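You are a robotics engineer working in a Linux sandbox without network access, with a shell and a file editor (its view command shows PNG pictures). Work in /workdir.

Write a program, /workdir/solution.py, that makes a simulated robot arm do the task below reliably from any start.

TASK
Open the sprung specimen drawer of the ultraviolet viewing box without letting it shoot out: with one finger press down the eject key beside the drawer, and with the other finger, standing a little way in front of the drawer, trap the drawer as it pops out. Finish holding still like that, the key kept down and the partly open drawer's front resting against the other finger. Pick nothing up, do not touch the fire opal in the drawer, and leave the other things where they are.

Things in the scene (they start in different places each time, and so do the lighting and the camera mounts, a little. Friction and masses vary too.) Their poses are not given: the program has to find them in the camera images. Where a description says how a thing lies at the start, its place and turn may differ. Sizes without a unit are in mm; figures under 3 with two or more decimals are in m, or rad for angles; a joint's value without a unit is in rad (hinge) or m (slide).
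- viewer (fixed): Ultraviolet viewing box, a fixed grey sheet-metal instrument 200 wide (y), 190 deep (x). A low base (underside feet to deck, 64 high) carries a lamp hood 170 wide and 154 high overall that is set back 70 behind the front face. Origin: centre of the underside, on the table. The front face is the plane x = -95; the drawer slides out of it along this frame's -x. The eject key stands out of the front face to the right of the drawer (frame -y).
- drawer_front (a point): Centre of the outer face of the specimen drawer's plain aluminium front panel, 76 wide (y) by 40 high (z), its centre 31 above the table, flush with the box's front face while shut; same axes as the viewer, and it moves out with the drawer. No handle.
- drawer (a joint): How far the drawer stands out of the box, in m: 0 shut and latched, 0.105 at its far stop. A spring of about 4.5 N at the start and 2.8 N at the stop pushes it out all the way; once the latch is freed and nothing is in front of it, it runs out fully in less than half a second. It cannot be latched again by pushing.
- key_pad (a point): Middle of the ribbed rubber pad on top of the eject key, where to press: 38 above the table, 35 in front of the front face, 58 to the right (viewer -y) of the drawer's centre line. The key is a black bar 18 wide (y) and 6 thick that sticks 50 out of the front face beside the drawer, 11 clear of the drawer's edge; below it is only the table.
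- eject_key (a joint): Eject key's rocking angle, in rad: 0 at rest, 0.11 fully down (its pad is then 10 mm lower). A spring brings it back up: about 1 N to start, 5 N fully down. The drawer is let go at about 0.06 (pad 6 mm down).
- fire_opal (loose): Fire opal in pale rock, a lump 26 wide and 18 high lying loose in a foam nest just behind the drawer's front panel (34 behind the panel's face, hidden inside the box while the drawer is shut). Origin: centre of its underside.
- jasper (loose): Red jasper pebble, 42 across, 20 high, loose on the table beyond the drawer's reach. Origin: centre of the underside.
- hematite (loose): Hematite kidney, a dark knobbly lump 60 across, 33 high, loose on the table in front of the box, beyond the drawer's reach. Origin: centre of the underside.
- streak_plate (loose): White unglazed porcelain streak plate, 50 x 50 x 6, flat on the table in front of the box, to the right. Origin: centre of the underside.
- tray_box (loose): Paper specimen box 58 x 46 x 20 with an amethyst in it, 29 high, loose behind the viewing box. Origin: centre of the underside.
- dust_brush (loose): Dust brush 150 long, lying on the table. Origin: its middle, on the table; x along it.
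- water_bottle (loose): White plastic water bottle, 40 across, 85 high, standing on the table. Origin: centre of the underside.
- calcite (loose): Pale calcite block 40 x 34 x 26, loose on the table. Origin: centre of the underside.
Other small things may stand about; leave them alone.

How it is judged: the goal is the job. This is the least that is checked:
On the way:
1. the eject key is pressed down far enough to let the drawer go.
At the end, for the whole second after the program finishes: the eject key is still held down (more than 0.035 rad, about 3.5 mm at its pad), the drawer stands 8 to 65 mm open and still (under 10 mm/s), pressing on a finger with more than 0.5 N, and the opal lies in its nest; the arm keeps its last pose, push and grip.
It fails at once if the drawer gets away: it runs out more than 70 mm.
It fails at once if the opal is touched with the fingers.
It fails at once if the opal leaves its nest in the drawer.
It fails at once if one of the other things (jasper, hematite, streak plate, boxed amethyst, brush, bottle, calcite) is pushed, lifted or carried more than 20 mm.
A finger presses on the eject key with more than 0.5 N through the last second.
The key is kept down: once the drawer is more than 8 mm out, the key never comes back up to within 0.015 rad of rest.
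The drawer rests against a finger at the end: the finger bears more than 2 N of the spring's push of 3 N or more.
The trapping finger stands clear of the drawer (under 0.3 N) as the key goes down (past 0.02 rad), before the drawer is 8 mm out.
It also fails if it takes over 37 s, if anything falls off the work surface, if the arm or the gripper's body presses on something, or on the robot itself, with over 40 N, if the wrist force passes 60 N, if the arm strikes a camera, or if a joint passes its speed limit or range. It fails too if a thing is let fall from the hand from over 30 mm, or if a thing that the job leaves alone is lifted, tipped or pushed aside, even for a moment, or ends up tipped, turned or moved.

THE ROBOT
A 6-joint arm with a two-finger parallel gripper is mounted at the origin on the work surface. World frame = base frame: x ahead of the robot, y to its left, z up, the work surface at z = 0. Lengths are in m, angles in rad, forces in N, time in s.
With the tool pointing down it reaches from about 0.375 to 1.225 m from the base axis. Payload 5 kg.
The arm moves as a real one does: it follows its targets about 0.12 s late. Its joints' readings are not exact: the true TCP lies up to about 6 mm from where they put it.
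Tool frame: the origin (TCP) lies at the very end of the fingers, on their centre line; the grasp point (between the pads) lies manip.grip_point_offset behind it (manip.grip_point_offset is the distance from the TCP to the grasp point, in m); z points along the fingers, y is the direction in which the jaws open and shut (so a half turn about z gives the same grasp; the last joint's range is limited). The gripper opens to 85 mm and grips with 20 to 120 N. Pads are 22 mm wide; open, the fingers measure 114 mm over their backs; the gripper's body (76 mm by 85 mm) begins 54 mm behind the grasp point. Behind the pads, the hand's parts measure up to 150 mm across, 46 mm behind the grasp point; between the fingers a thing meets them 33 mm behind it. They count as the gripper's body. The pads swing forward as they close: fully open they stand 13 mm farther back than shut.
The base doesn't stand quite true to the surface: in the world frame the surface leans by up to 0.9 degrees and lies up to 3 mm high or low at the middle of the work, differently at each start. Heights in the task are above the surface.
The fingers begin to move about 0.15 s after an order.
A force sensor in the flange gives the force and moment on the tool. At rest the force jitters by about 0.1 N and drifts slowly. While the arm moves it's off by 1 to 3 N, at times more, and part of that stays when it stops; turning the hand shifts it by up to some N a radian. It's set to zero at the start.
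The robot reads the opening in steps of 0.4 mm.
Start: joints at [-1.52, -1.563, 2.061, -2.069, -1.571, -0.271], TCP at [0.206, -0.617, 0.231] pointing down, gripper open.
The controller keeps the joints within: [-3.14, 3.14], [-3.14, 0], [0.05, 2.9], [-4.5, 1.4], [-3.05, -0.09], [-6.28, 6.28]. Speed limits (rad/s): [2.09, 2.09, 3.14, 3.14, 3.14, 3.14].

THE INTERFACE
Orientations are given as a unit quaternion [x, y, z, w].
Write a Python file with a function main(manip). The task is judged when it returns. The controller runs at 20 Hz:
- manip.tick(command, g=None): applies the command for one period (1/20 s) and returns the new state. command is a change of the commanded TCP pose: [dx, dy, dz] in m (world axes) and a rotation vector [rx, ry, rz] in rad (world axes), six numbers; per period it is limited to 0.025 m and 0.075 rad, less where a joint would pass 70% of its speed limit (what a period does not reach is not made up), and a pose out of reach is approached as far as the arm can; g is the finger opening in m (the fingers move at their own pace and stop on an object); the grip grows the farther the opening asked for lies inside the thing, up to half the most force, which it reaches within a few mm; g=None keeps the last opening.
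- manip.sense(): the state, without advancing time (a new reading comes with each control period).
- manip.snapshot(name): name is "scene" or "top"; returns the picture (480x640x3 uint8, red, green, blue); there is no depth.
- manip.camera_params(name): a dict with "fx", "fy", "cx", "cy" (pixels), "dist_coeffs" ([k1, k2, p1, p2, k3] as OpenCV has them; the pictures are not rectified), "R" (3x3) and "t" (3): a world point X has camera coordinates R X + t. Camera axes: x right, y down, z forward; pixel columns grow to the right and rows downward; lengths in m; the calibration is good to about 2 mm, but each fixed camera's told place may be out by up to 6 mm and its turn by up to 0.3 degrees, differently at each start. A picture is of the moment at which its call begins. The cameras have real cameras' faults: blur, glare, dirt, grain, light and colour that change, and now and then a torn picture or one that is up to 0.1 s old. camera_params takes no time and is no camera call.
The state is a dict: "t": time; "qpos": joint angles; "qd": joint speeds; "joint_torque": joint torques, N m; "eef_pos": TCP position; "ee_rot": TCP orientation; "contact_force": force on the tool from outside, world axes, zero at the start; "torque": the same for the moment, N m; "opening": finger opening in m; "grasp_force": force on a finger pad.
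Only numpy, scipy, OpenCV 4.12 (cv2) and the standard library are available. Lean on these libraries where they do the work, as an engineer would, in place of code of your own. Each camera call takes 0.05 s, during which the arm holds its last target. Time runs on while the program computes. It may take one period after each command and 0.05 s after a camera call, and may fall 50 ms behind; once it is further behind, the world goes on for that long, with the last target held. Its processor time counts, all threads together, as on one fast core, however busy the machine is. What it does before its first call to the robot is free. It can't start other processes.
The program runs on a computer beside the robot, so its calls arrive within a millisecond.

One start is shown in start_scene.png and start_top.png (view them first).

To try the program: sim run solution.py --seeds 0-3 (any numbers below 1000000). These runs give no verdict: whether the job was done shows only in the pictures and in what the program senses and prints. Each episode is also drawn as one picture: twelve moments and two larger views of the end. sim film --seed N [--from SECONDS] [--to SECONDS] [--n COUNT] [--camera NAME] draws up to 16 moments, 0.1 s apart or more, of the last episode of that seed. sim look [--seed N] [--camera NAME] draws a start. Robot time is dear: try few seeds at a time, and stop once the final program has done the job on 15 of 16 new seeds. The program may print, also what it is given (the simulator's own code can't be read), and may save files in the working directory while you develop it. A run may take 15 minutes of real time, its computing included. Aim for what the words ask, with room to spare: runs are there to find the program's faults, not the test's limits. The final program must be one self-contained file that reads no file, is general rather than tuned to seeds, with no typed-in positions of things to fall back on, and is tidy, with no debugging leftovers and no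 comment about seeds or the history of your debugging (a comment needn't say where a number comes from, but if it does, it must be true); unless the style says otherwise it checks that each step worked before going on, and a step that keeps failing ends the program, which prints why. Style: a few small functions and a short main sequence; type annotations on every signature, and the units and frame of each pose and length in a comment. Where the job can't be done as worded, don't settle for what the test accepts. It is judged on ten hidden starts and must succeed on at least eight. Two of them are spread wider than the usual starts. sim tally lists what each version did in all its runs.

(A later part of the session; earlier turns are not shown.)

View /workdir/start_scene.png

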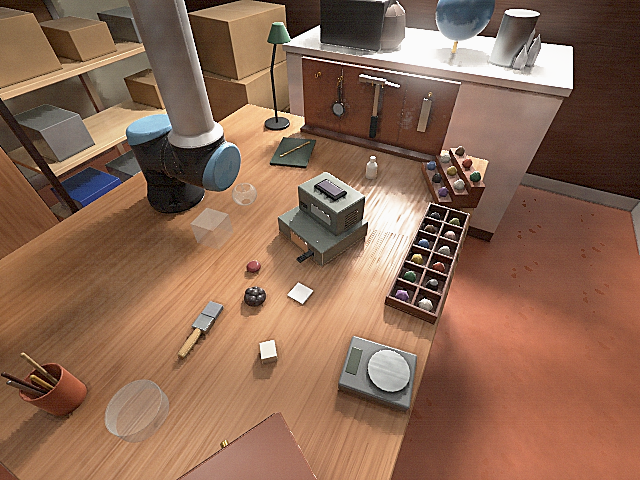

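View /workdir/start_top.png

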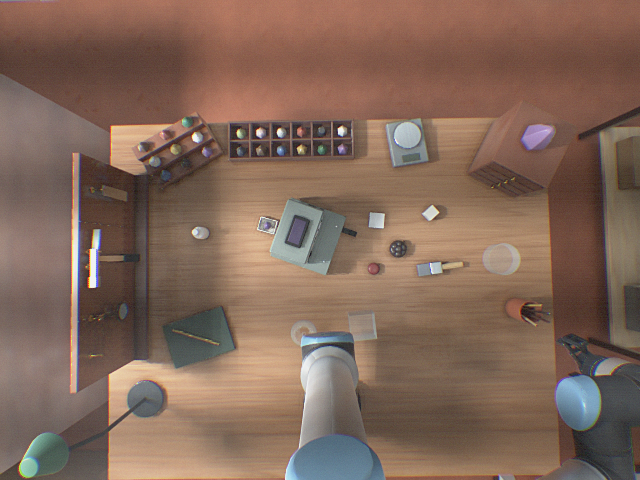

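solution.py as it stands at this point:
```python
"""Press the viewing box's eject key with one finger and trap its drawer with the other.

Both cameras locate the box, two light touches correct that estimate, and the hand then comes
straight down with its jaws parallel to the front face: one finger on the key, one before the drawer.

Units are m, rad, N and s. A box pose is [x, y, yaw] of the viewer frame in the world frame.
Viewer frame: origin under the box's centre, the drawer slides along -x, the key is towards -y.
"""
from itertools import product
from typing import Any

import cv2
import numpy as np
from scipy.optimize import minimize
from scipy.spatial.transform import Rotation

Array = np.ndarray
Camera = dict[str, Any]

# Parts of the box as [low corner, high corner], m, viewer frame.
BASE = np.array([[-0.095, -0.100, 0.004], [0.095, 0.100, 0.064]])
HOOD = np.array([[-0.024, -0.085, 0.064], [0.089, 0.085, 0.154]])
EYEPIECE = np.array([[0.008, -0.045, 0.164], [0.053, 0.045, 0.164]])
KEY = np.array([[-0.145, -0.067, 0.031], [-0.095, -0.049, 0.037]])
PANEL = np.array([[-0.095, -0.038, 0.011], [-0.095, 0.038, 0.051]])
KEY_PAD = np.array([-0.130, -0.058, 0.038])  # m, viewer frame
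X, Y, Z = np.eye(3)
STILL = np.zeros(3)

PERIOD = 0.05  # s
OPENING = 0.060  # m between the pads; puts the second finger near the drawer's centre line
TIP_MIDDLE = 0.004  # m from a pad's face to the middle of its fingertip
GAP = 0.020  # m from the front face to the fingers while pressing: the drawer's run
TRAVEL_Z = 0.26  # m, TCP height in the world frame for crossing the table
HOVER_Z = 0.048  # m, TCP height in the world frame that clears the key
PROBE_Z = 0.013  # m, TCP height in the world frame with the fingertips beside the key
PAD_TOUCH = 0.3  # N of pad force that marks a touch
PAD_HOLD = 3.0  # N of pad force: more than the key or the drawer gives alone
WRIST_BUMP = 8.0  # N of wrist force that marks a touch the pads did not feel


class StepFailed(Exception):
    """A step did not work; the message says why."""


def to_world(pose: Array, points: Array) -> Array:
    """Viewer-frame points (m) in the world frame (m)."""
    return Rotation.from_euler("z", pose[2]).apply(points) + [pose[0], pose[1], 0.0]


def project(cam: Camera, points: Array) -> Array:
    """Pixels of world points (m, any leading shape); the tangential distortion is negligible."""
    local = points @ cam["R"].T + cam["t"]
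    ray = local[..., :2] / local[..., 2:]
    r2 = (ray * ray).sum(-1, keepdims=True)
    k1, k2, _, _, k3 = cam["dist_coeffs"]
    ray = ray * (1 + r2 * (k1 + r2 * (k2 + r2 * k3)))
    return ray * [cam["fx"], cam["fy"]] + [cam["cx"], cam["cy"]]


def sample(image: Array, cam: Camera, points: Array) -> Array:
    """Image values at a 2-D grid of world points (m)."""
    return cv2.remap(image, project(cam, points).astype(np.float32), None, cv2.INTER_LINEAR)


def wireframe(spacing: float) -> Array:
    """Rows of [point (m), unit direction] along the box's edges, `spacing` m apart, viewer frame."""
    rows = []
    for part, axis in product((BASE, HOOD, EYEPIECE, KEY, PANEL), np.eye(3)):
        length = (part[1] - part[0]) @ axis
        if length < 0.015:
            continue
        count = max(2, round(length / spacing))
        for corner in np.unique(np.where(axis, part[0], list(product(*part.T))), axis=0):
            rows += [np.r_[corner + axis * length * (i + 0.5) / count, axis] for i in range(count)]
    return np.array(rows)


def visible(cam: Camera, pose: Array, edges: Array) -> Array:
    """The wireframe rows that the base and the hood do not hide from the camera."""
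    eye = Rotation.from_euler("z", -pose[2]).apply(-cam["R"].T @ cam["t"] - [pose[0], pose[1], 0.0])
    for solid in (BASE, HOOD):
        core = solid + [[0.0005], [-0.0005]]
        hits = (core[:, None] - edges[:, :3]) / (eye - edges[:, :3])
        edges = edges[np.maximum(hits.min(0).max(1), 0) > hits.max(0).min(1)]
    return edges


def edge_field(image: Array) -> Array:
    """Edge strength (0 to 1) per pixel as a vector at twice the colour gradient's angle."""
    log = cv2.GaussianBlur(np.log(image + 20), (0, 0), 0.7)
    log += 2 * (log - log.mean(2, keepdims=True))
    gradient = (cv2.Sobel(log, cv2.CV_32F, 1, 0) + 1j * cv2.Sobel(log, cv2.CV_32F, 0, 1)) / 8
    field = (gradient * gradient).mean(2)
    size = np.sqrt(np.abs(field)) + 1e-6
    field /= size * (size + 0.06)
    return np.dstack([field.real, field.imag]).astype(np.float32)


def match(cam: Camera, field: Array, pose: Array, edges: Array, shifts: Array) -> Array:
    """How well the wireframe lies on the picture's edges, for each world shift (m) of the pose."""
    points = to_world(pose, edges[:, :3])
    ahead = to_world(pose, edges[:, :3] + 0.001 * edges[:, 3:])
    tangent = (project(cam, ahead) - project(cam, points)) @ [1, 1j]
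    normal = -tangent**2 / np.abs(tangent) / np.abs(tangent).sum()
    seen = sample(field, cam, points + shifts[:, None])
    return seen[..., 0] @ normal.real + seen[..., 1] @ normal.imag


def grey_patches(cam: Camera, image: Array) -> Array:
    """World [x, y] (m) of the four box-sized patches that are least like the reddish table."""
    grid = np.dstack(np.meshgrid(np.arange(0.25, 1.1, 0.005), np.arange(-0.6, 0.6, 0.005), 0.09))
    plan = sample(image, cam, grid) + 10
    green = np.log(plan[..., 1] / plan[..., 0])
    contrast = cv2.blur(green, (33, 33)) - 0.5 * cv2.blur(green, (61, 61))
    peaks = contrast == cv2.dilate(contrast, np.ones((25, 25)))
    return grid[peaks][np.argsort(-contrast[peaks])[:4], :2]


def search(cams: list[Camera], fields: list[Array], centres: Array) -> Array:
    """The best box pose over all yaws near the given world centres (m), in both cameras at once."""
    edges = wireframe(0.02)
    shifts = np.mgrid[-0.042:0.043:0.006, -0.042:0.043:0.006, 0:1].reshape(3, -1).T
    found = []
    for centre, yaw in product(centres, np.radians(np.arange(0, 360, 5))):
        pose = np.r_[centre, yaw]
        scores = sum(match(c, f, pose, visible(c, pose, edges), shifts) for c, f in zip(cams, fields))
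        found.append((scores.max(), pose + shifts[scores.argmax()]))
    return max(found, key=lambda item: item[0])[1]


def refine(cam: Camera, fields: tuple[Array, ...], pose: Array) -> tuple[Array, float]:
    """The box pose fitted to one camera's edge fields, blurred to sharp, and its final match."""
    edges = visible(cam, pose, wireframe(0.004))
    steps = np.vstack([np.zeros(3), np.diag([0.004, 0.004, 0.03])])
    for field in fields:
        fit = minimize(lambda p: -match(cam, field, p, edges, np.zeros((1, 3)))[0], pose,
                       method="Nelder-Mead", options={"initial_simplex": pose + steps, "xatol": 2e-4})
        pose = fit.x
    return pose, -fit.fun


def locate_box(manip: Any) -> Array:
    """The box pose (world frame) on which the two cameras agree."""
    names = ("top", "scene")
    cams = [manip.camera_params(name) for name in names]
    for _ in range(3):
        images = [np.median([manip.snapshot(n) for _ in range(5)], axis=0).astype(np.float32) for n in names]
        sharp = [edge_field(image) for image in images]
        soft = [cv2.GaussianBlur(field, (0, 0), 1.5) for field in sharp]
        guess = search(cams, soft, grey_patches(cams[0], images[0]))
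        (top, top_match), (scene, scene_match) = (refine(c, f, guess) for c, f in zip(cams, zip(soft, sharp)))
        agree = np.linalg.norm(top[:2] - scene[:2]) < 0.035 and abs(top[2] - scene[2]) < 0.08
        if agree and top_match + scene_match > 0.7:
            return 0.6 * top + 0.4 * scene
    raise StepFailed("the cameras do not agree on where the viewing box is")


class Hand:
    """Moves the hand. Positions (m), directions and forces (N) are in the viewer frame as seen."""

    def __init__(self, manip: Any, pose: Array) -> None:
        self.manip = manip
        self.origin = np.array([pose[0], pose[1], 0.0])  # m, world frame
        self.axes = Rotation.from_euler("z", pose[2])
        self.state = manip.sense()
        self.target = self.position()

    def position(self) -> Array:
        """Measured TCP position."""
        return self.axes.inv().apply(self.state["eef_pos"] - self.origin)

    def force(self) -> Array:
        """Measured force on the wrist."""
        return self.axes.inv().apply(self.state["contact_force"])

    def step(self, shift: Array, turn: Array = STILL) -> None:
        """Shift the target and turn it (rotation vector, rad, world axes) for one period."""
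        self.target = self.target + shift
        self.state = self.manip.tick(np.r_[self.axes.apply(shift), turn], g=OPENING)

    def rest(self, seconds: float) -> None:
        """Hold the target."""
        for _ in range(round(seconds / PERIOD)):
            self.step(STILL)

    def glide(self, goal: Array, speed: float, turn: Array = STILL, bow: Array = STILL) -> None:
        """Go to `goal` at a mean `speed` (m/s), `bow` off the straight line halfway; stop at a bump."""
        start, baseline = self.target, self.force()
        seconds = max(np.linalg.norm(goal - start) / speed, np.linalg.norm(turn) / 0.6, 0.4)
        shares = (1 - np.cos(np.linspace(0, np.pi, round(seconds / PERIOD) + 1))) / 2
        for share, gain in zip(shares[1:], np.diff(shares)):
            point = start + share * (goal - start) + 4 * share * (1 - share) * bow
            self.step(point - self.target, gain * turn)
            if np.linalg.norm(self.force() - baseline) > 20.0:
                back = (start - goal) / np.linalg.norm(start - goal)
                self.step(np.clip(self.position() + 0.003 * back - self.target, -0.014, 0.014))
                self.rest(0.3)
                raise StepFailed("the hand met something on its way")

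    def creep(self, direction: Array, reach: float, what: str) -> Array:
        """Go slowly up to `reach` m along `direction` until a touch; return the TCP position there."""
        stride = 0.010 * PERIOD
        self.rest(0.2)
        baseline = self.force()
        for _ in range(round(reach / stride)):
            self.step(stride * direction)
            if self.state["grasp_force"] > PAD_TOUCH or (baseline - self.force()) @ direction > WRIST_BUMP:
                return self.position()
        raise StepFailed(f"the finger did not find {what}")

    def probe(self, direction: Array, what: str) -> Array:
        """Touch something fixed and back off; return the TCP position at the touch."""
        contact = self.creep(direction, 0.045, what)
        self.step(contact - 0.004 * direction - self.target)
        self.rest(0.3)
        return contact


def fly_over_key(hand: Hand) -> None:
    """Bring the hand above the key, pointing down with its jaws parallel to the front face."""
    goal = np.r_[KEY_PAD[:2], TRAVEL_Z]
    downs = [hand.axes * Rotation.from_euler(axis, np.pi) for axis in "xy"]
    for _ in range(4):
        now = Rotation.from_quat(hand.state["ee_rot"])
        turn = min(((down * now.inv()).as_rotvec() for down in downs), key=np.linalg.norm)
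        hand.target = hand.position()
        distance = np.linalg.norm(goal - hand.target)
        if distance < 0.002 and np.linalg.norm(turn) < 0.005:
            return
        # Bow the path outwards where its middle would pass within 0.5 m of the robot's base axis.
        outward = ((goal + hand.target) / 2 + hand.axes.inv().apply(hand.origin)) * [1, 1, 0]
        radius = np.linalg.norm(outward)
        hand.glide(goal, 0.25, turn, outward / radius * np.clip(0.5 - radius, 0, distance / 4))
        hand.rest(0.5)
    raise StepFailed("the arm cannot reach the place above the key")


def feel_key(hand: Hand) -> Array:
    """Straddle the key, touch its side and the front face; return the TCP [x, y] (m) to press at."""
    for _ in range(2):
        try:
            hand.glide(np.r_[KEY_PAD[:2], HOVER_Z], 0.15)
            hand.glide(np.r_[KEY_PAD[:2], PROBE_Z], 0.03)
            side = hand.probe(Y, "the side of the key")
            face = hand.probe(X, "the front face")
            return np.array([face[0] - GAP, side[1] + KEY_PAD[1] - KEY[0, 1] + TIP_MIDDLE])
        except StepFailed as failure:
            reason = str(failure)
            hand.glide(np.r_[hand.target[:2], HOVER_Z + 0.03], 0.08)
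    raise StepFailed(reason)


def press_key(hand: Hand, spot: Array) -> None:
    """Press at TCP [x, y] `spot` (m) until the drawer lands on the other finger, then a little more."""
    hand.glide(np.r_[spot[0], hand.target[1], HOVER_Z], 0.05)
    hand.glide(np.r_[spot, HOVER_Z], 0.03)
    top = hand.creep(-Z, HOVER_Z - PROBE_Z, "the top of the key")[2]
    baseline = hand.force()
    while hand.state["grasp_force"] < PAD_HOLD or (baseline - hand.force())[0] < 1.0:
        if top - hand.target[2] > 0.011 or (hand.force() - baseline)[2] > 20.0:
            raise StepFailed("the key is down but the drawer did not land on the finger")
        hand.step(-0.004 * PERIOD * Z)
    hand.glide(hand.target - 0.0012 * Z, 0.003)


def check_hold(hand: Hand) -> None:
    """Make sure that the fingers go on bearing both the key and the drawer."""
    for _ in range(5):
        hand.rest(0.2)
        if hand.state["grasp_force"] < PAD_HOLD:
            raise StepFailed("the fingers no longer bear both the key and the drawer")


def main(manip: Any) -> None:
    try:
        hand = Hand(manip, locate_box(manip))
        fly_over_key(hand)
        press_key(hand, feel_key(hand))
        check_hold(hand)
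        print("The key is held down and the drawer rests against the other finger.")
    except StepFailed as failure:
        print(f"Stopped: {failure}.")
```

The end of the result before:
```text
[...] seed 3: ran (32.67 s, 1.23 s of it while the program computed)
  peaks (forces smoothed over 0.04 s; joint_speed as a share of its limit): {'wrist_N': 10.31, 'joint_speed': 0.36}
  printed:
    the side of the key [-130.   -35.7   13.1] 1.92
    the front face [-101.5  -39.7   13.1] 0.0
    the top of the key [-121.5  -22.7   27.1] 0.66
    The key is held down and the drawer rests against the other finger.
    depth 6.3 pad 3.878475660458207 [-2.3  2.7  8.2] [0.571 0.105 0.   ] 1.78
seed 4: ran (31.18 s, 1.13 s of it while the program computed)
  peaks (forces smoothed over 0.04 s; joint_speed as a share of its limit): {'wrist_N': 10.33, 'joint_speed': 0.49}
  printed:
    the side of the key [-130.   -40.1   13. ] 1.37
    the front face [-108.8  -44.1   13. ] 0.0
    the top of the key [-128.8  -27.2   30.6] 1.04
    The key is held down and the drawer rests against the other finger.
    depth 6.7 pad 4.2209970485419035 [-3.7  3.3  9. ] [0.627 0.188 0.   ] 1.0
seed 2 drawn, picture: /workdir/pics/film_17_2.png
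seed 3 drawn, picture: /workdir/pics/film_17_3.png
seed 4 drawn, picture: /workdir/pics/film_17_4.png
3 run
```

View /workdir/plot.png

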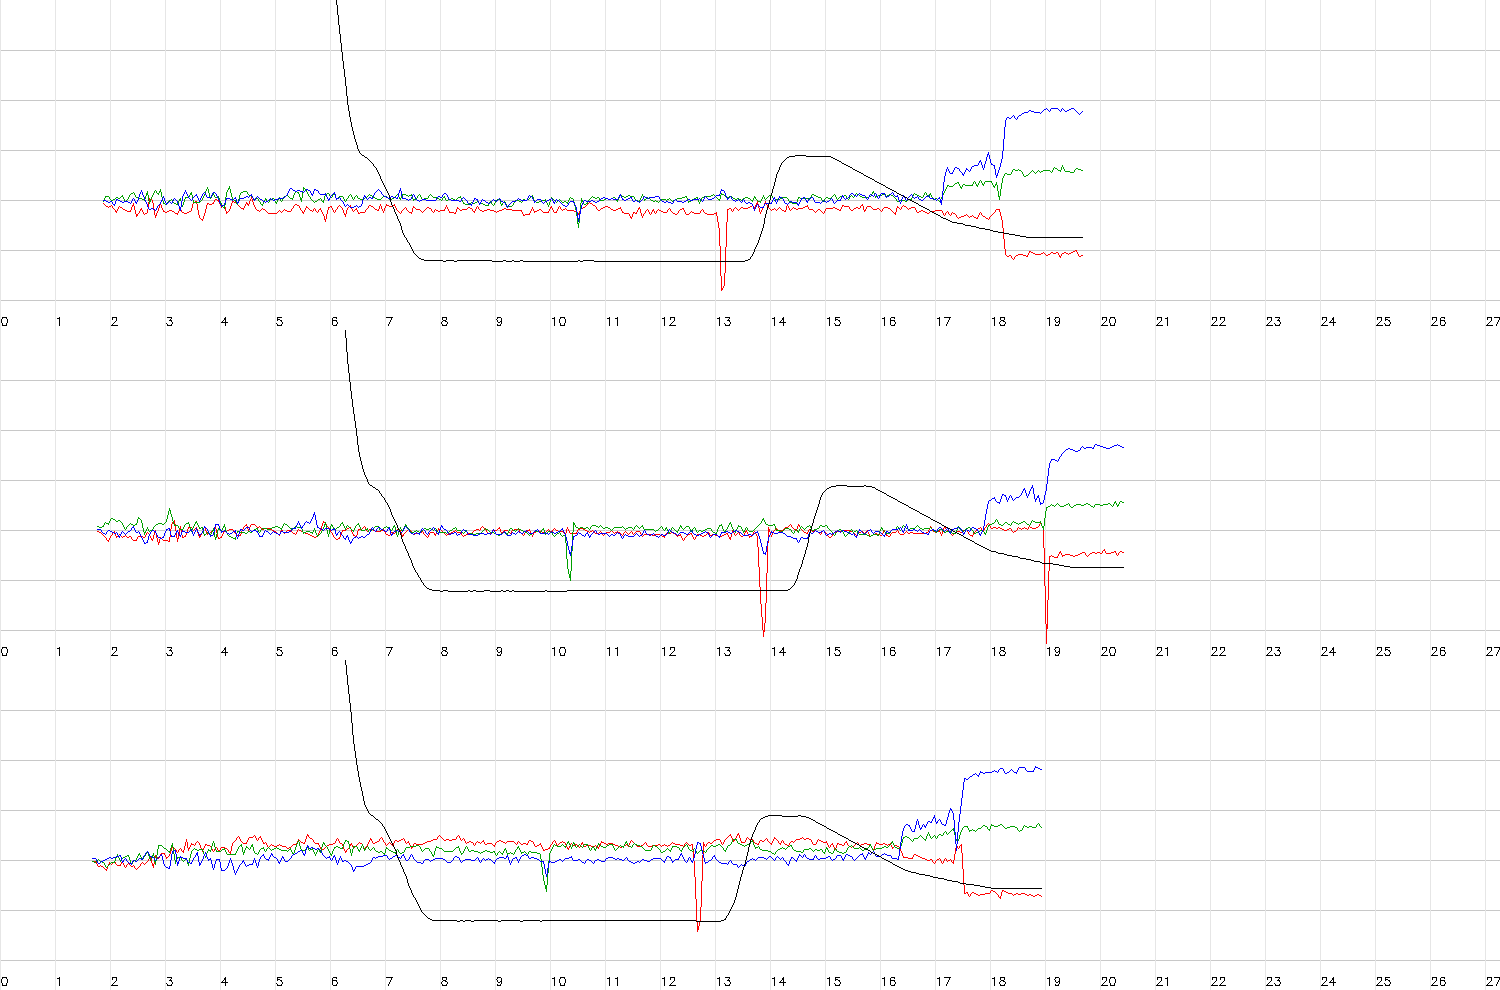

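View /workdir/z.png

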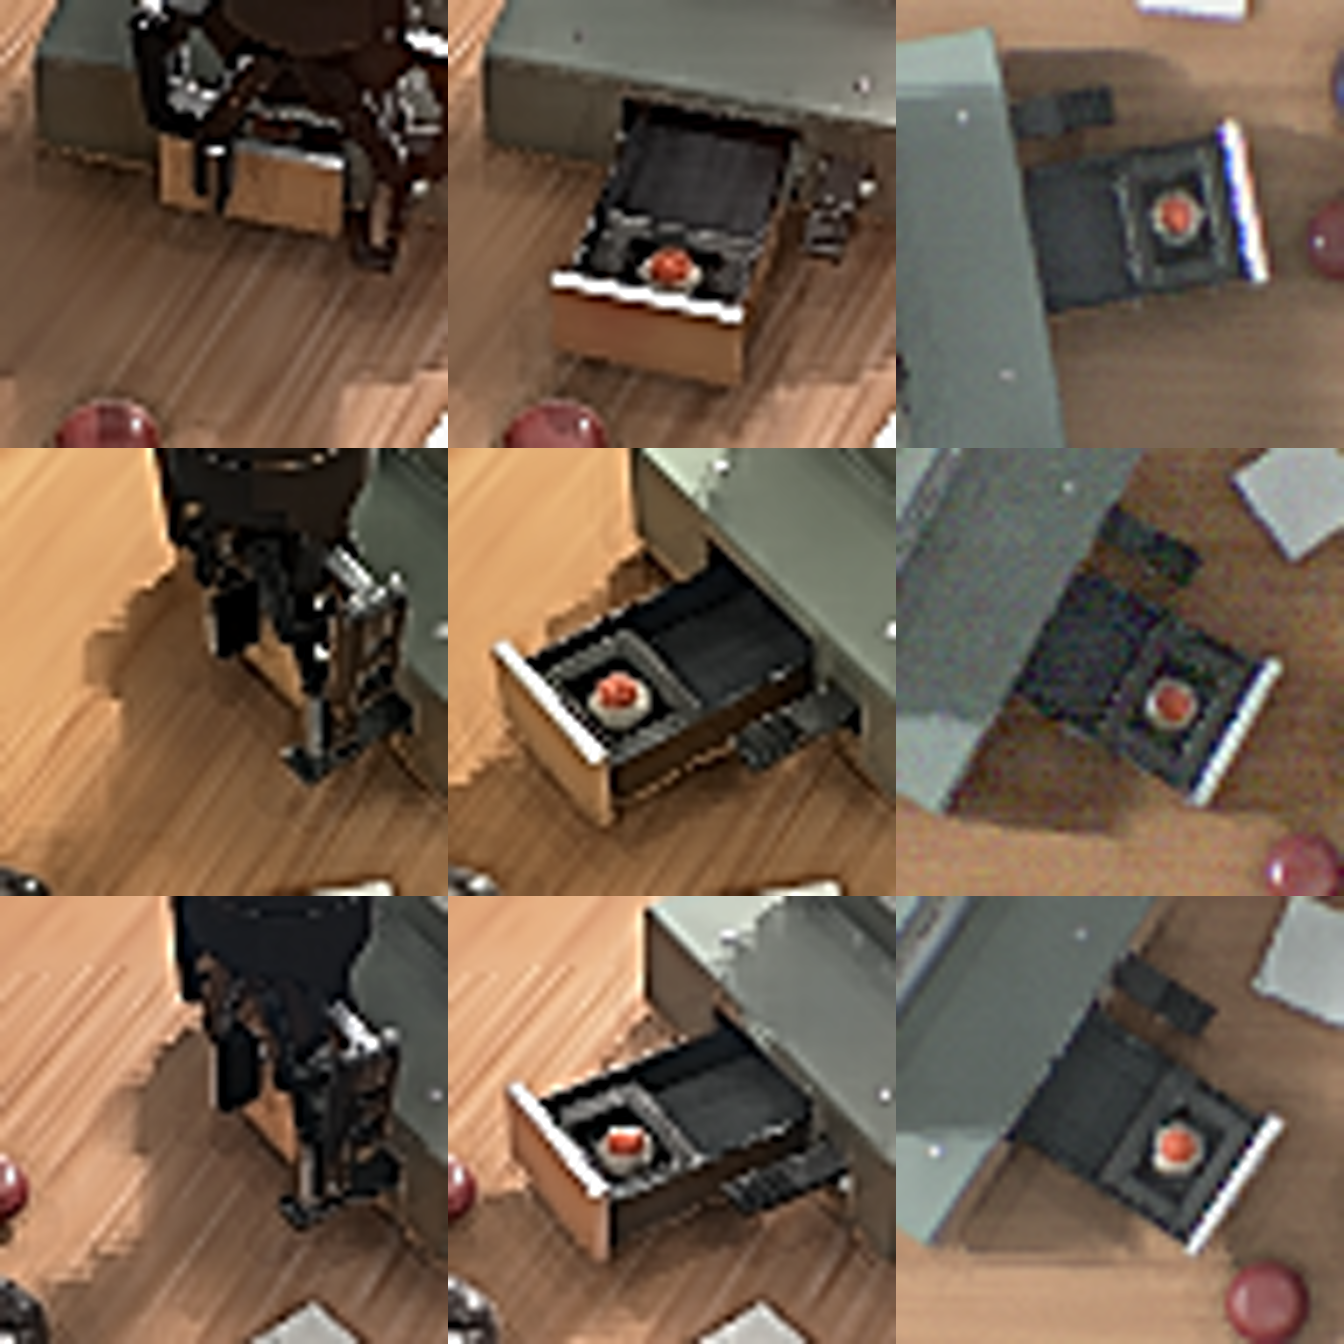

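```bash
cd /workdir; python3 - <<'E'
s=open('solution.py').read()
s=s.replace("PROBE_Z = 0.013","PROBE_Z = 0.012").replace("WRIST_BUMP = 8.0","WRIST_BUMP = 6.0")
s=s.replace('''def press_key(hand: Hand, spot: Array) -> None:
    """Press at TCP [x, y] `spot` (m) until the drawer lands on the other finger, then a little more."""''','''def press_key(hand: Hand, spot: Array) -> float:
    """Press at TCP [x, y] `spot` (m) until the drawer lands on the other finger; return the depth (m)."""''')
s=s.replace('''    hand.glide(hand.target - 0.0012 * Z, 0.003)
''','''    hand.glide(hand.target - 0.0012 * Z, 0.003)  # well past the release, short of the key's stop
    return top - hand.target[2]
''')
s=s.replace("        press_key(hand, feel_key(hand))","        depth = press_key(hand, feel_key(hand))")
s=s.replace('''print("The key is held down and the drawer rests against the other finger.")''','''print(f"Key held {depth * 1000:.1f} mm down, drawer trapped; pad force {hand.state['grasp_force']:.1f} N.")''')
s=s.replace('''return the TCP [x, y] (m) to press at."""''','''return TCP [x, y] to press at (m, viewer frame)."""''')
s=s.replace('''Press at TCP [x, y] `spot` (m) until the drawer lands on the other finger; return the depth (m).''','''Press at `spot` (TCP [x, y], m, viewer frame) until the drawer is caught; return the depth (m).''')
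open('solution.py','w').write(s)
E
sim run solution.py --seeds 100-107
```

```text
seed 100: ran (21.22 s, 1.23 s of it while the program computed)
  peaks (forces smoothed over 0.04 s; joint_speed as a share of its limit): {'wrist_N': 10.13, 'joint_speed': 0.39}
  printed:
    Key held 6.9 mm down, drawer trapped; pad force 4.2 N.
seed 101: ran (20.83 s, 1.18 s of it while the program computed)
  peaks (forces smoothed over 0.04 s; joint_speed as a share of its limit): {'wrist_N': 11.47, 'joint_speed': 0.33}
  printed:
    Key held 6.5 mm down, drawer trapped; pad force 4.1 N.
seed 102: ran (20.54 s, 1.19 s of it while the program computed)
  peaks (forces smoothed over 0.04 s; joint_speed as a share of its limit): {'wrist_N': 10.27, 'joint_speed': 0.44}
  printed:
    Key held 6.3 mm down, drawer trapped; pad force 4.2 N.
seed 103: ran (21.92 s, 1.32 s of it while the program computed)
  peaks (forces smoothed over 0.04 s; joint_speed as a share of its limit): {'wrist_N': 10.3, 'joint_speed': 0.38}
  printed:
    Key held 6.3 mm down, drawer trapped; pad force 3.9 N.
seed 104: ran (20.72 s, 1.27 s of it while the program computed)
  peaks (forces smoothed over 0.04 s; joint_speed as a share of its limit): {'wrist_N': 10.34, 'joint_speed': 0.4}
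  printed:
    Key held 6.5 mm down, drawer trapped; pad force 4.2 N.
seed 105: ran (19.92 s, 1.23 s of it while the program computed)
  peaks (forces smoothed over 0.04 s; joint_speed as a share of its limit): {'wrist_N': 13.38, 'joint_speed': 0.36}
  printed:
    Key held 6.9 mm down, drawer trapped; pad force 4.2 N.
seed 106: ran (21.2 s, 1.3 s of it while the program computed)
  peaks (forces smoothed over 0.04 s; joint_speed as a share of its limit): {'wrist_N': 9.47, 'joint_speed': 0.35}
  printed:
    Key held 6.6 mm down, drawer trapped; pad force 4.1 N.
seed 107: ran (21.84 s, 1.14 s of it while the program computed)
  peaks (forces smoothed over 0.04 s; joint_speed as a share of its limit): {'wrist_N': 11.97, 'joint_speed': 0.34}
  printed:
    Key held 6.7 mm down, drawer trapped; pad force 4.2 N.
seed 100 drawn, picture: /workdir/pics/film_25_100.png
seed 101 drawn, picture: /workdir/pics/film_25_101.png
seed 102 drawn, picture: /workdir/pics/film_25_102.png
seed 103 drawn, picture: /workdir/pics/film_25_103.png
seed 104 drawn, picture: /workdir/pics/film_25_104.png
seed 105 drawn, picture: /workdir/pics/film_25_105.png
seed 106 drawn, picture: /workdir/pics/film_25_106.png
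seed 107 drawn, picture: /workdir/pics/film_25_107.png
8 run
```

```bash
cd /workdir; sim run solution.py --seeds 108-115 | grep -v drawn; sim tally; python3 - <<'E'
import cv2,glob,numpy as np
T=[cv2.resize(cv2.imread(glob.glob('pics/film_*_%d.png'%s)[0])[790:1010,780:1000],None,fx=1.8,fy=1.8,interpolation=cv2.INTER_CUBIC) for s in range(100,116)]
cv2.imwrite('z.png',np.vstack([np.hstack(T[i:i+4]) for i in range(0,16,4)]))
E
cat solution.py | sed -n 1,50p; awk 'length>115' solution.py
```

View /workdir/z.png

```text
seed 108: ran (20.5 s, 1.05 s of it while the program computed)
  peaks (forces smoothed over 0.04 s; joint_speed as a share of its limit): {'wrist_N': 10.19, 'joint_speed': 0.37}
  printed:
    Key held 6.9 mm down, drawer trapped; pad force 4.2 N.
seed 109: ran (20.63 s, 1.33 s of it while the program computed)
  peaks (forces smoothed over 0.04 s; joint_speed as a share of its limit): {'wrist_N': 9.53, 'joint_speed': 0.37}
  printed:
    Stopped: the hand met something on its way.
seed 110: ran (19.75 s, 1.35 s of it while the program computed)
  peaks (forces smoothed over 0.04 s; joint_speed as a share of its limit): {'wrist_N': 8.39, 'joint_speed': 0.36}
  printed:
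    Stopped: the hand met something on its way.
seed 111: ran (20.73 s, 1.23 s of it while the program computed)
  peaks (forces smoothed over 0.04 s; joint_speed as a share of its limit): {'wrist_N': 10.69, 'joint_speed': 0.34}
  printed:
    Key held 6.7 mm down, drawer trapped; pad force 3.8 N.
seed 112: ran (21.58 s, 1.03 s of it while the program computed)
  peaks (forces smoothed over 0.04 s; joint_speed as a share of its limit): {'wrist_N': 10.32, 'joint_speed': 0.38}
  printed:
    Key held 6.7 mm down, drawer trapped; pad force 4.2 N.
seed 113: ran (20.68 s, 1.18 s of it while the program computed)
  peaks (forces smoothed over 0.04 s; joint_speed as a share of its limit): {'wrist_N': 9.5, 'joint_speed': 0.37}
  printed:
    Key held 6.9 mm down, drawer trapped; pad force 4.0 N.
seed 114: ran (19.84 s, 1.09 s of it while the program computed)
  peaks (forces smoothed over 0.04 s; joint_speed as a share of its limit): {'wrist_N': 12.29, 'joint_speed': 0.36}
  printed:
    Stopped: the hand met something on its way.
seed 115: ran (20.77 s, 1.12 s of it while the program computed)
  peaks (forces smoothed over 0.04 s; joint_speed as a share of its limit): {'wrist_N': 11.49, 'joint_speed': 0.37}
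  printed:
    Stopped: the hand met something on its way.
8 run
version 1, grab.py: 10 runs, on seeds 0-9; peak wrist force 0 N, highest fall 0 mm, largest shift of a thing to be left alone 0 mm
version 2, solution.py: 2 runs, on seeds 0-1; peak wrist force 0 N, highest fall 0 mm, largest shift of a thing to be left alone 0 mm
version 3, solution.py: 2 runs, on seeds 0-1; peak wrist force 14 N, highest fall 0 mm, largest shift of a thing to be left alone 0 mm
version 4, dev.py: 3 runs, on seeds 2-4; peak wrist force 10 N, highest fall 0 mm, largest shift of a thing to be left alone 0 mm
version 5, solution.py as it stands: 16 runs, on seeds 100-115; peak wrist force 13 N, highest fall 0 mm, largest shift of a thing to be left alone 0 mm
"""Press the viewing box's eject key with one finger and trap its drawer with the other.

Both cameras locate the box, two light touches correct that estimate, and the hand then comes
straight down with its jaws parallel to the front face: one finger on the key, one before the drawer.

Units are m, rad, N and s. A box pose is [x, y, yaw] of the viewer frame in the world frame.
Viewer frame: origin under the box's centre, the drawer slides along -x, the key is towards -y.
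"""
from itertools import product
from typing import Any

import cv2
import numpy as np
from scipy.optimize import minimize
from scipy.spatial.transform import Rotation

Array = np.ndarray
Camera = dict[str, Any]

# Parts of the box as [low corner, high corner], m, viewer frame.
BASE = np.array([[-0.095, -0.100, 0.004], [0.095, 0.100, 0.064]])
HOOD = np.array([[-0.024, -0.085, 0.064], [0.089, 0.085, 0.154]])
EYEPIECE = np.array([[0.008, -0.045, 0.164], [0.053, 0.045, 0.164]])
KEY = np.array([[-0.145, -0.067, 0.031], [-0.095, -0.049, 0.037]])
PANEL = np.array([[-0.095, -0.038, 0.011], [-0.095, 0.038, 0.051]])
KEY_PAD = np.array([-0.130, -0.058, 0.038])  # m, viewer frame
X, Y, Z = np.eye(3)
STILL = np.zeros(3)

PERIOD = 0.05  # s
OPENING = 0.060  # m between the pads; puts the second finger near the drawer's centre line
TIP_MIDDLE = 0.004  # m from a pad's face to the middle of its fingertip
GAP = 0.020  # m from the front face to the fingers while pressing: the drawer's run
TRAVEL_Z = 0.26  # m, TCP height in the world frame for crossing the table
HOVER_Z = 0.048  # m, TCP height in the world frame that clears the key
PROBE_Z = 0.012  # m, TCP height in the world frame with the fingertips beside the key
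PAD_TOUCH = 0.3  # N of pad force that marks a touch
PAD_HOLD = 3.0  # N of pad force: more than the key or the drawer gives alone
WRIST_BUMP = 6.0  # N of wrist force that marks a touch the pads did not feel


class StepFailed(Exception):
    """A step did not work; the message says why."""


def to_world(pose: Array, points: Array) -> Array:
    """Viewer-frame points (m) in the world frame (m)."""
    return Rotation.from_euler("z", pose[2]).apply(points) + [pose[0], pose[1], 0.0]
```

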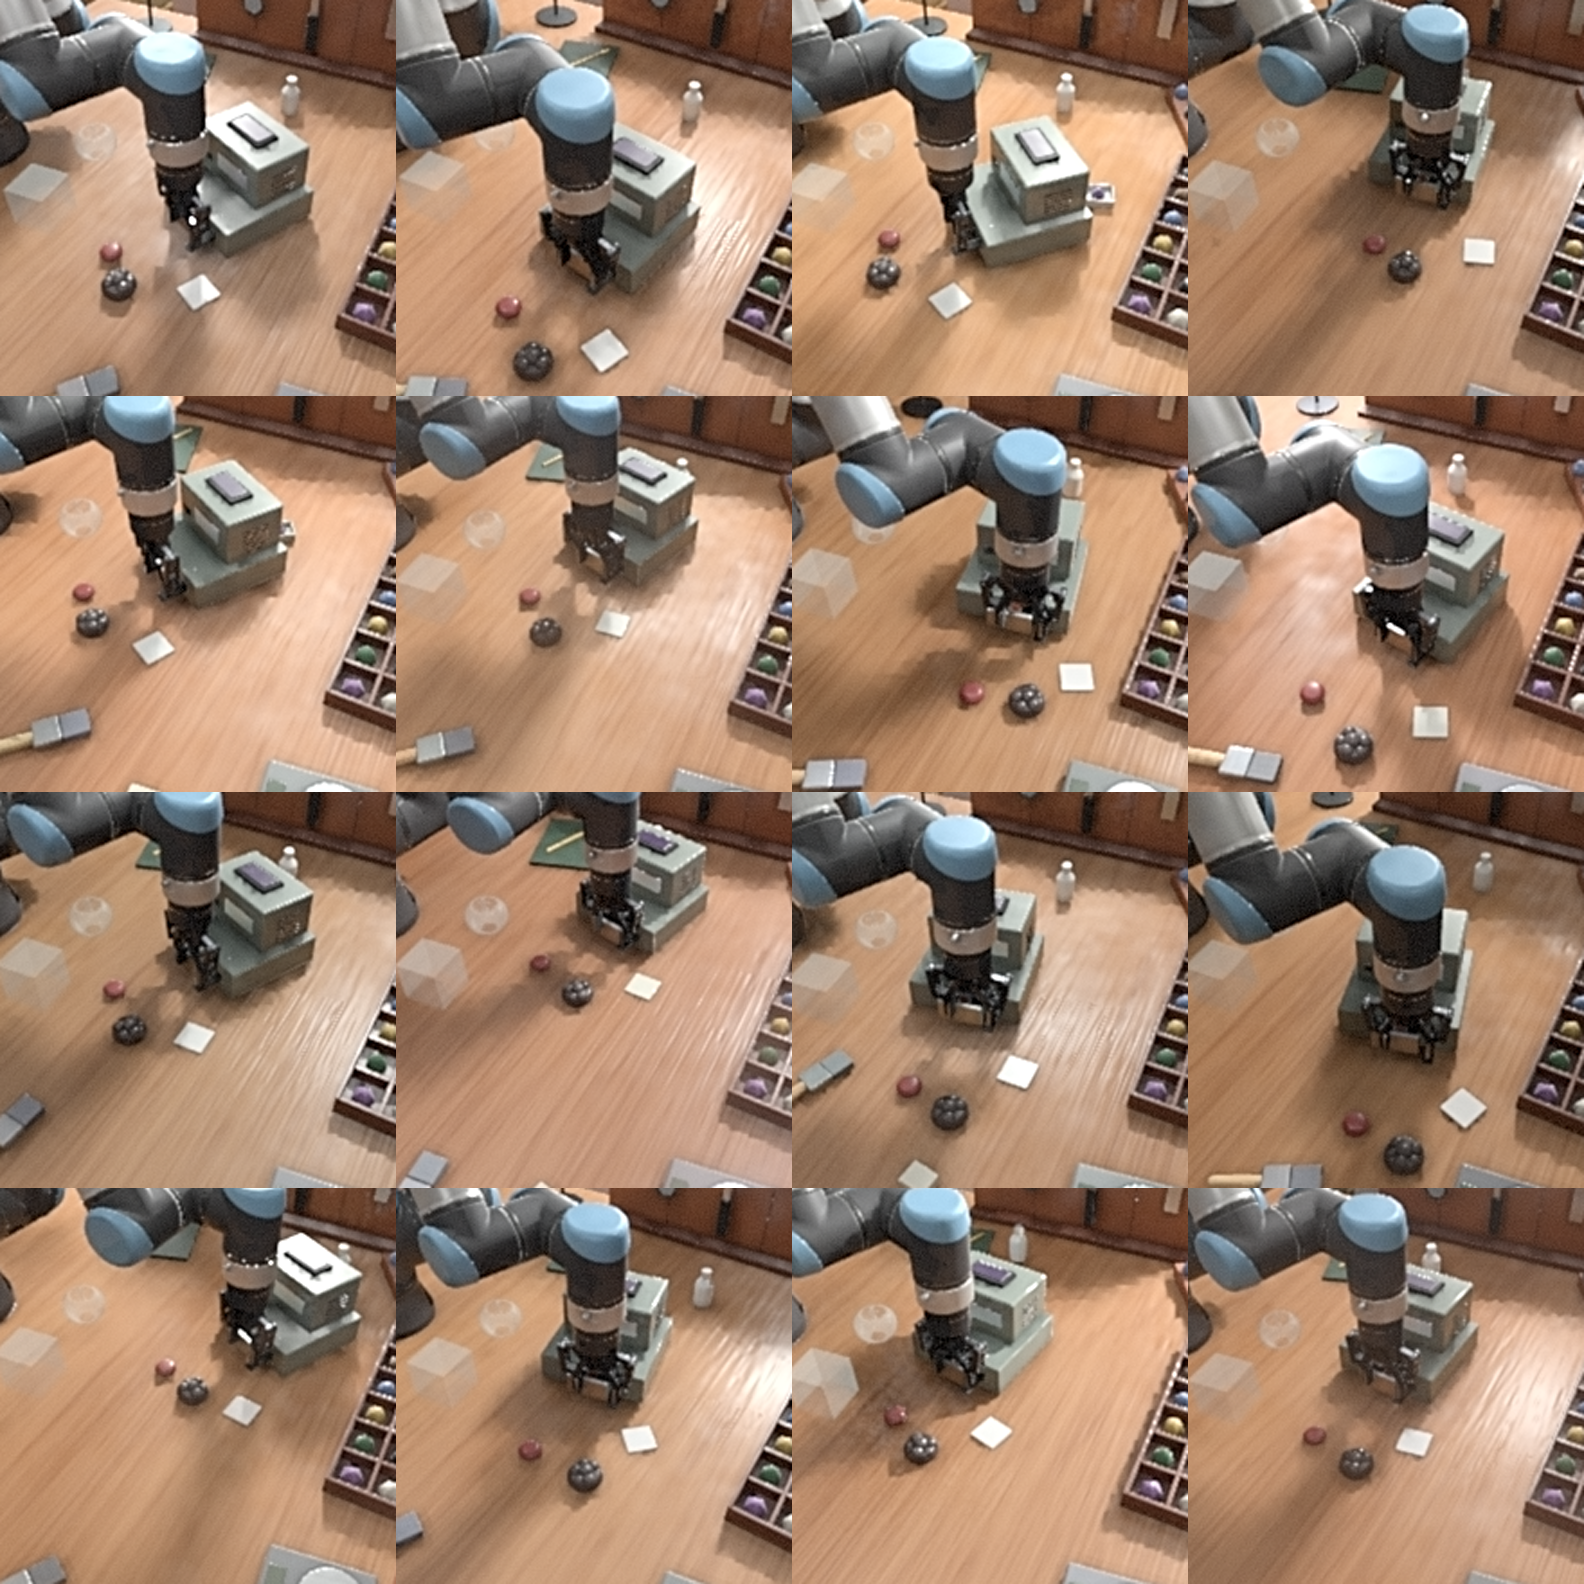

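```bash
cd /workdir; python3 - <<'E'
s=open('solution.py').read()
s=s.replace("from itertools import product","from collections import deque\nfrom itertools import product")
s=s.replace('''        self.target = self.position()

    def position''','''        self.target = self.position()
        self.forces = deque([self.force()] * 3, maxlen=3)

    def position''')
s=s.replace('''    def step(self, shift''','''    def steady_force(self) -> Array:
        """Wrist force without single-reading spikes, such as the drawer's landing."""
        return np.median(self.forces, axis=0)

    def step(self, shift''')
s=s.replace('''turn], g=OPENING)
''','''turn], g=OPENING)
        self.forces.append(self.force())
''')
s=s.replace("start, baseline = self.target, self.force()","start, baseline = self.target, self.steady_force()")
s=s.replace("norm(self.force() - baseline) > 20.0","norm(self.steady_force() - baseline) > 15.0")
s=s.replace('''        self.rest(0.2)
        baseline = self.force()''','''        self.rest(0.2)
        baseline = self.steady_force()''')
a=s.index("    baseline = hand.force()");b=s.index("    return top - hand")
s=s[:a]+'''    baseline = hand.steady_force()
    while hand.state["grasp_force"] < PAD_HOLD or (baseline - hand.steady_force())[0] < 1.0:
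        if top - hand.target[2] > 0.011 or (hand.steady_force() - baseline)[2] > 20.0:
            raise StepFailed("the key is down but the drawer did not land on the finger")
        hand.step(-0.004 * PERIOD * Z)
    for _ in range(5):  # 1 mm more: well past the release, short of the key's stop
        hand.step(-0.004 * PERIOD * Z)
'''+s[b:]
open('solution.py','w').write(s)
E
(cat solution.py; echo PEEK=0; cat tail_log.py) > dev.py; sim run dev.py --seeds 109-110; python3 - <<'E'
import numpy as np,glob
np.set_printoptions(precision=2,suppress=True,linewidth=150)
for f in sorted(glob.glob('/workdir/log_*'))[-2:]:
    L=np.load(f);L[:,1:7]*=1000;print(L[-32:-17][:,[0,3,6,7,8,9,11]])
E
```

```text
seed 109: ran (21.48 s, 1.33 s of it while the program computed)
  peaks (forces smoothed over 0.04 s; joint_speed as a share of its limit): {'wrist_N': 10.29, 'joint_speed': 0.37}
  printed:
    the side of the key [-130.   -35.1   12. ] 1.22
    the front face [-104.8  -39.1   12. ] 0.0
    the top of the key [-124.8  -22.2   29.1] 1.23
    Key held 6.3 mm down, drawer trapped; pad force 4.1 N.
    depth 6.1 pad 4.114538705907762 [-4.7  2.3  9.6] [0.494 0.271 0.   ] 1.35
seed 110: ran (20.65 s, 1.35 s of it while the program computed)
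  peaks (forces smoothed over 0.04 s; joint_speed as a share of its limit): {'wrist_N': 8.64, 'joint_speed': 0.36}
  printed:
    the side of the key [-130.   -40.2   12. ] 1.59
    the front face [-103.4  -44.2   12.1] 0.0
    the top of the key [-123.5  -27.2   28.6] 1.1
    Key held 6.5 mm down, drawer trapped; pad force 3.8 N.
    depth 6.1 pad 3.842234406620264 [-2.3  3.1  8.3] [0.477 0.065 0.   ] 1.74
seed 109 drawn, picture: /workdir/pics/film_35_109.png
seed 110 drawn, picture: /workdir/pics/film_35_110.png
2 run
[[ 17.8   24.3   24.86   0.63   1.56   4.6    2.04]
 [ 17.85  24.1   24.67   0.61   1.15   3.38   1.52]
 [ 17.9   23.9   24.45   0.13   1.22   3.51   1.6 ]
 [ 17.95  23.7   24.25   0.83   1.48   3.93   1.82]
 [ 18.    23.5   24.01   0.14   0.11   0.26   0.03]
 [ 18.05  23.3   23.83 -20.53  -0.33  -2.37  19.84]
 [ 18.1   23.1   23.8   -2.34   3.33   7.09   3.46]
 [ 18.15  22.9   23.63  -2.22   2.97   7.02   3.48]
 [ 18.2   22.7   23.45  -2.03   2.91   7.23   3.52]
 [ 18.25  22.5   23.27  -2.29   2.73   7.6    3.57]
 [ 18.3   22.3   23.07  -2.19   2.59   7.6    3.63]
 [ 18.35  22.1   22.88  -2.     2.55   7.6    3.7 ]
 [ 18.4   22.1   22.69  -2.21   2.79   7.93   3.78]
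 [ 18.45  22.1   22.56  -2.16   2.65   7.95   3.83]
 [ 18.5   22.1   22.49  -2.     2.68   8.04   3.85]]
[[ 18.63  25.    25.54  -1.11   1.34   4.15   1.95]
 [ 18.68  24.8   25.35  -1.42   1.35   5.05   2.17]
 [ 18.73  24.6   25.13  -0.68   1.3    3.38   1.56]
 [ 18.78  24.4   24.93  -1.02   0.93   4.3    1.8 ]
 [ 18.83  24.2   24.74  -1.11   1.24   4.36   2.01]
 [ 18.88  24.    24.5    0.59   0.1    0.57   0.1 ]
 [ 18.93  23.8   24.33 -25.86   2.15   8.8   18.14]
 [ 18.98  23.6   24.15  -4.14   2.41   8.65   3.84]
 [ 19.03  23.4   24.    -4.17   1.84   8.61   3.92]
 [ 19.08  23.2   23.83  -4.66   2.04   8.99   3.95]
 [ 19.13  23.    23.64  -4.32   1.89   8.53   3.99]
 [ 19.18  22.8   23.45  -3.78   1.94   8.67   4.03]
 [ 19.23  22.8   23.27  -4.05   1.48   9.06   4.07]
 [ 19.28  22.8   23.14  -4.3    1.47   8.64   4.1 ]
 [ 19.33  22.8   23.08  -4.35   1.8    8.82   4.11]]
```

```bash
cd /workdir; sim run solution.py --seeds 200-207 | grep -v -e drawn -e printed:
```

```text
seed 200: ran (20.63 s, 1.13 s of it while the program computed)
  peaks (forces smoothed over 0.04 s; joint_speed as a share of its limit): {'wrist_N': 9.16, 'joint_speed': 0.35}
    Key held 6.9 mm down, drawer trapped; pad force 4.0 N.
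seed 201: ran (21.28 s, 1.08 s of it while the program computed)
  peaks (forces smoothed over 0.04 s; joint_speed as a share of its limit): {'wrist_N': 10.04, 'joint_speed': 0.38}
    Key held 6.7 mm down, drawer trapped; pad force 4.2 N.
seed 202: ran (21.41 s, 1.01 s of it while the program computed)
  peaks (forces smoothed over 0.04 s; joint_speed as a share of its limit): {'wrist_N': 10.24, 'joint_speed': 0.34}
    Key held 6.5 mm down, drawer trapped; pad force 3.9 N.
seed 203: ran (20.27 s, 1.02 s of it while the program computed)
  peaks (forces smoothed over 0.04 s; joint_speed as a share of its limit): {'wrist_N': 9.84, 'joint_speed': 0.35}
    Key held 6.7 mm down, drawer trapped; pad force 4.1 N.
seed 204: ran (21.2 s, 1.35 s of it while the program computed)
  peaks (forces smoothed over 0.04 s; joint_speed as a share of its limit): {'wrist_N': 9.61, 'joint_speed': 0.37}
    Key held 6.7 mm down, drawer trapped; pad force 4.1 N.
seed 205: ran (20.49 s, 1.19 s of it while the program computed)
  peaks (forces smoothed over 0.04 s; joint_speed as a share of its limit): {'wrist_N': 10.65, 'joint_speed': 0.38}
    Key held 6.5 mm down, drawer trapped; pad force 4.1 N.
seed 206: ran (21.29 s, 0.99 s of it while the program computed)
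  peaks (forces smoothed over 0.04 s; joint_speed as a share of its limit): {'wrist_N': 10.82, 'joint_speed': 0.36}
    Key held 6.5 mm down, drawer trapped; pad force 4.1 N.
seed 207: ran (20.59 s, 1.14 s of it while the program computed)
  peaks (forces smoothed over 0.04 s; joint_speed as a share of its limit): {'wrist_N': 9.64, 'joint_speed': 0.35}
    Key held 7.1 mm down, drawer trapped; pad force 4.2 N.
8 run
```

```bash
cd /workdir; sim run solution.py --seeds 208-215 | grep -v -e drawn -e printed:; sim tally | tail -2; python3 - <<'E'
import cv2,glob,numpy as np
T=[cv2.resize(cv2.imread(glob.glob('pics/film_*_%d.png'%s)[0])[830:990,810:970],None,fx=2.4,fy=2.4,interpolation=cv2.INTER_CUBIC) for s in range(200,216)]
cv2.imwrite('z.png',np.vstack([np.hstack(T[i:i+4]) for i in range(0,16,4)]))
E
grep -n -i -e dbg -e seed solution.py; rm -rf log_* peek_* data __pycache__ dev.py tail_log.py off.py dims.py crop.py plot.py vis.py grab.py
```

View /workdir/z.png

```text
seed 208: ran (20.94 s, 1.19 s of it while the program computed)
  peaks (forces smoothed over 0.04 s; joint_speed as a share of its limit): {'wrist_N': 11.14, 'joint_speed': 0.36}
    Key held 6.5 mm down, drawer trapped; pad force 4.1 N.
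seed 209: ran (20.37 s, 1.07 s of it while the program computed)
  peaks (forces smoothed over 0.04 s; joint_speed as a share of its limit): {'wrist_N': 14.06, 'joint_speed': 0.39}
    Key held 6.7 mm down, drawer trapped; pad force 4.3 N.
seed 210: ran (21.91 s, 1.21 s of it while the program computed)
  peaks (forces smoothed over 0.04 s; joint_speed as a share of its limit): {'wrist_N': 10.45, 'joint_speed': 0.36}
    Key held 7.1 mm down, drawer trapped; pad force 4.2 N.
seed 211: ran (20.92 s, 1.12 s of it while the program computed)
  peaks (forces smoothed over 0.04 s; joint_speed as a share of its limit): {'wrist_N': 9.43, 'joint_speed': 0.36}
    Key held 6.9 mm down, drawer trapped; pad force 4.1 N.
seed 212: ran (20.26 s, 1.11 s of it while the program computed)
  peaks (forces smoothed over 0.04 s; joint_speed as a share of its limit): {'wrist_N': 10.01, 'joint_speed': 0.36}
    Key held 6.9 mm down, drawer trapped; pad force 3.9 N.
seed 213: ran (20.72 s, 1.17 s of it while the program computed)
  peaks (forces smoothed over 0.04 s; joint_speed as a share of its limit): {'wrist_N': 10.71, 'joint_speed': 0.35}
    Key held 6.7 mm down, drawer trapped; pad force 3.9 N.
seed 214: ran (20.74 s, 1.09 s of it while the program computed)
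  peaks (forces smoothed over 0.04 s; joint_speed as a share of its limit): {'wrist_N': 8.71, 'joint_speed': 0.36}
    Key held 6.7 mm down, drawer trapped; pad force 4.1 N.
seed 215: ran (20.3 s, 1.05 s of it while the program computed)
  peaks (forces smoothed over 0.04 s; joint_speed as a share of its limit): {'wrist_N': 8.41, 'joint_speed': 0.34}
    Key held 6.9 mm down, drawer trapped; pad force 3.8 N.
8 run
version 6, dev.py: 2 runs, on seeds 109-110; peak wrist force 10 N, highest fall 0 mm, largest shift of a thing to be left alone 0 mm
version 7, solution.py as it stands: 16 runs, on seeds 200-215; peak wrist force 14 N, highest fall 0 mm, largest shift of a thing to be left alone 0 mm
```

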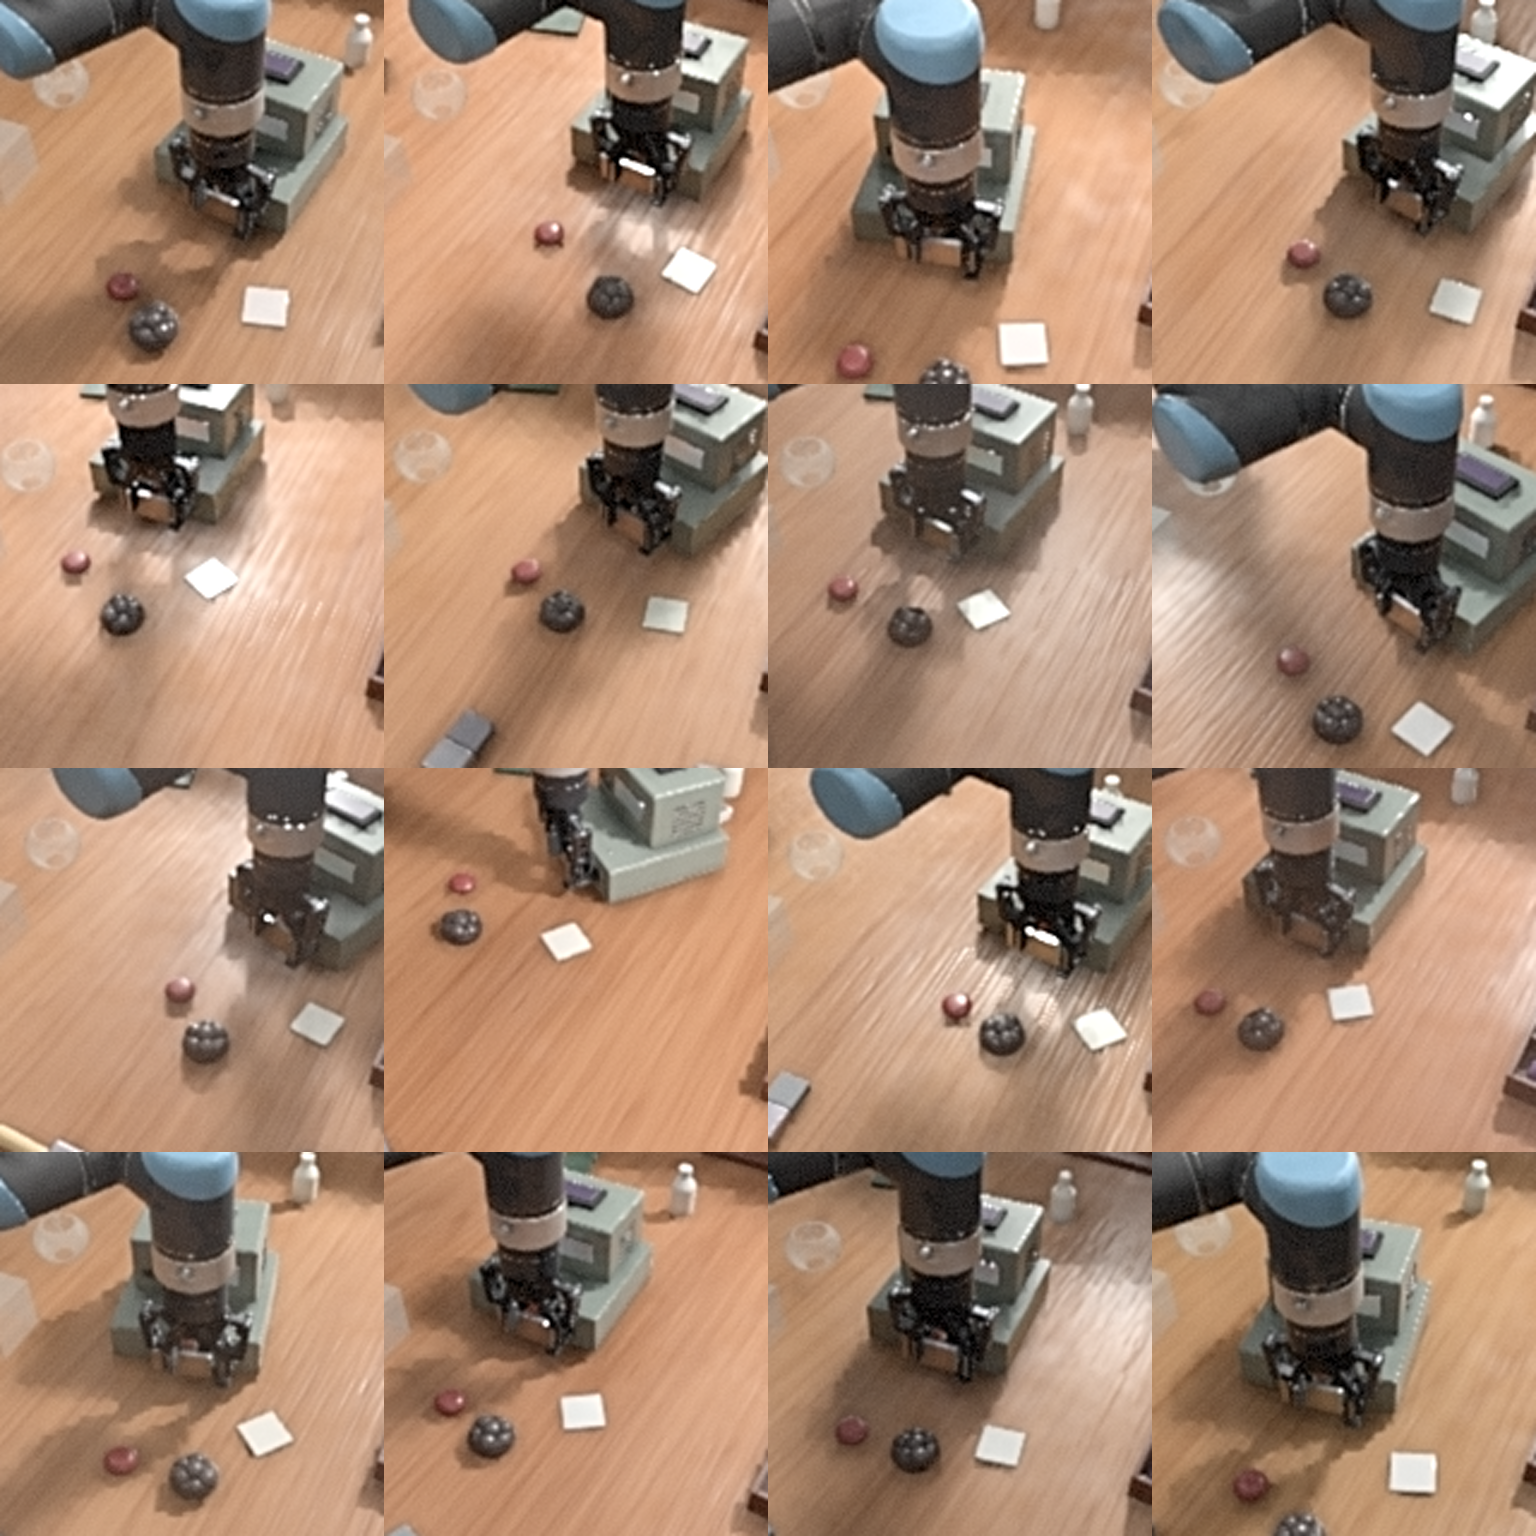

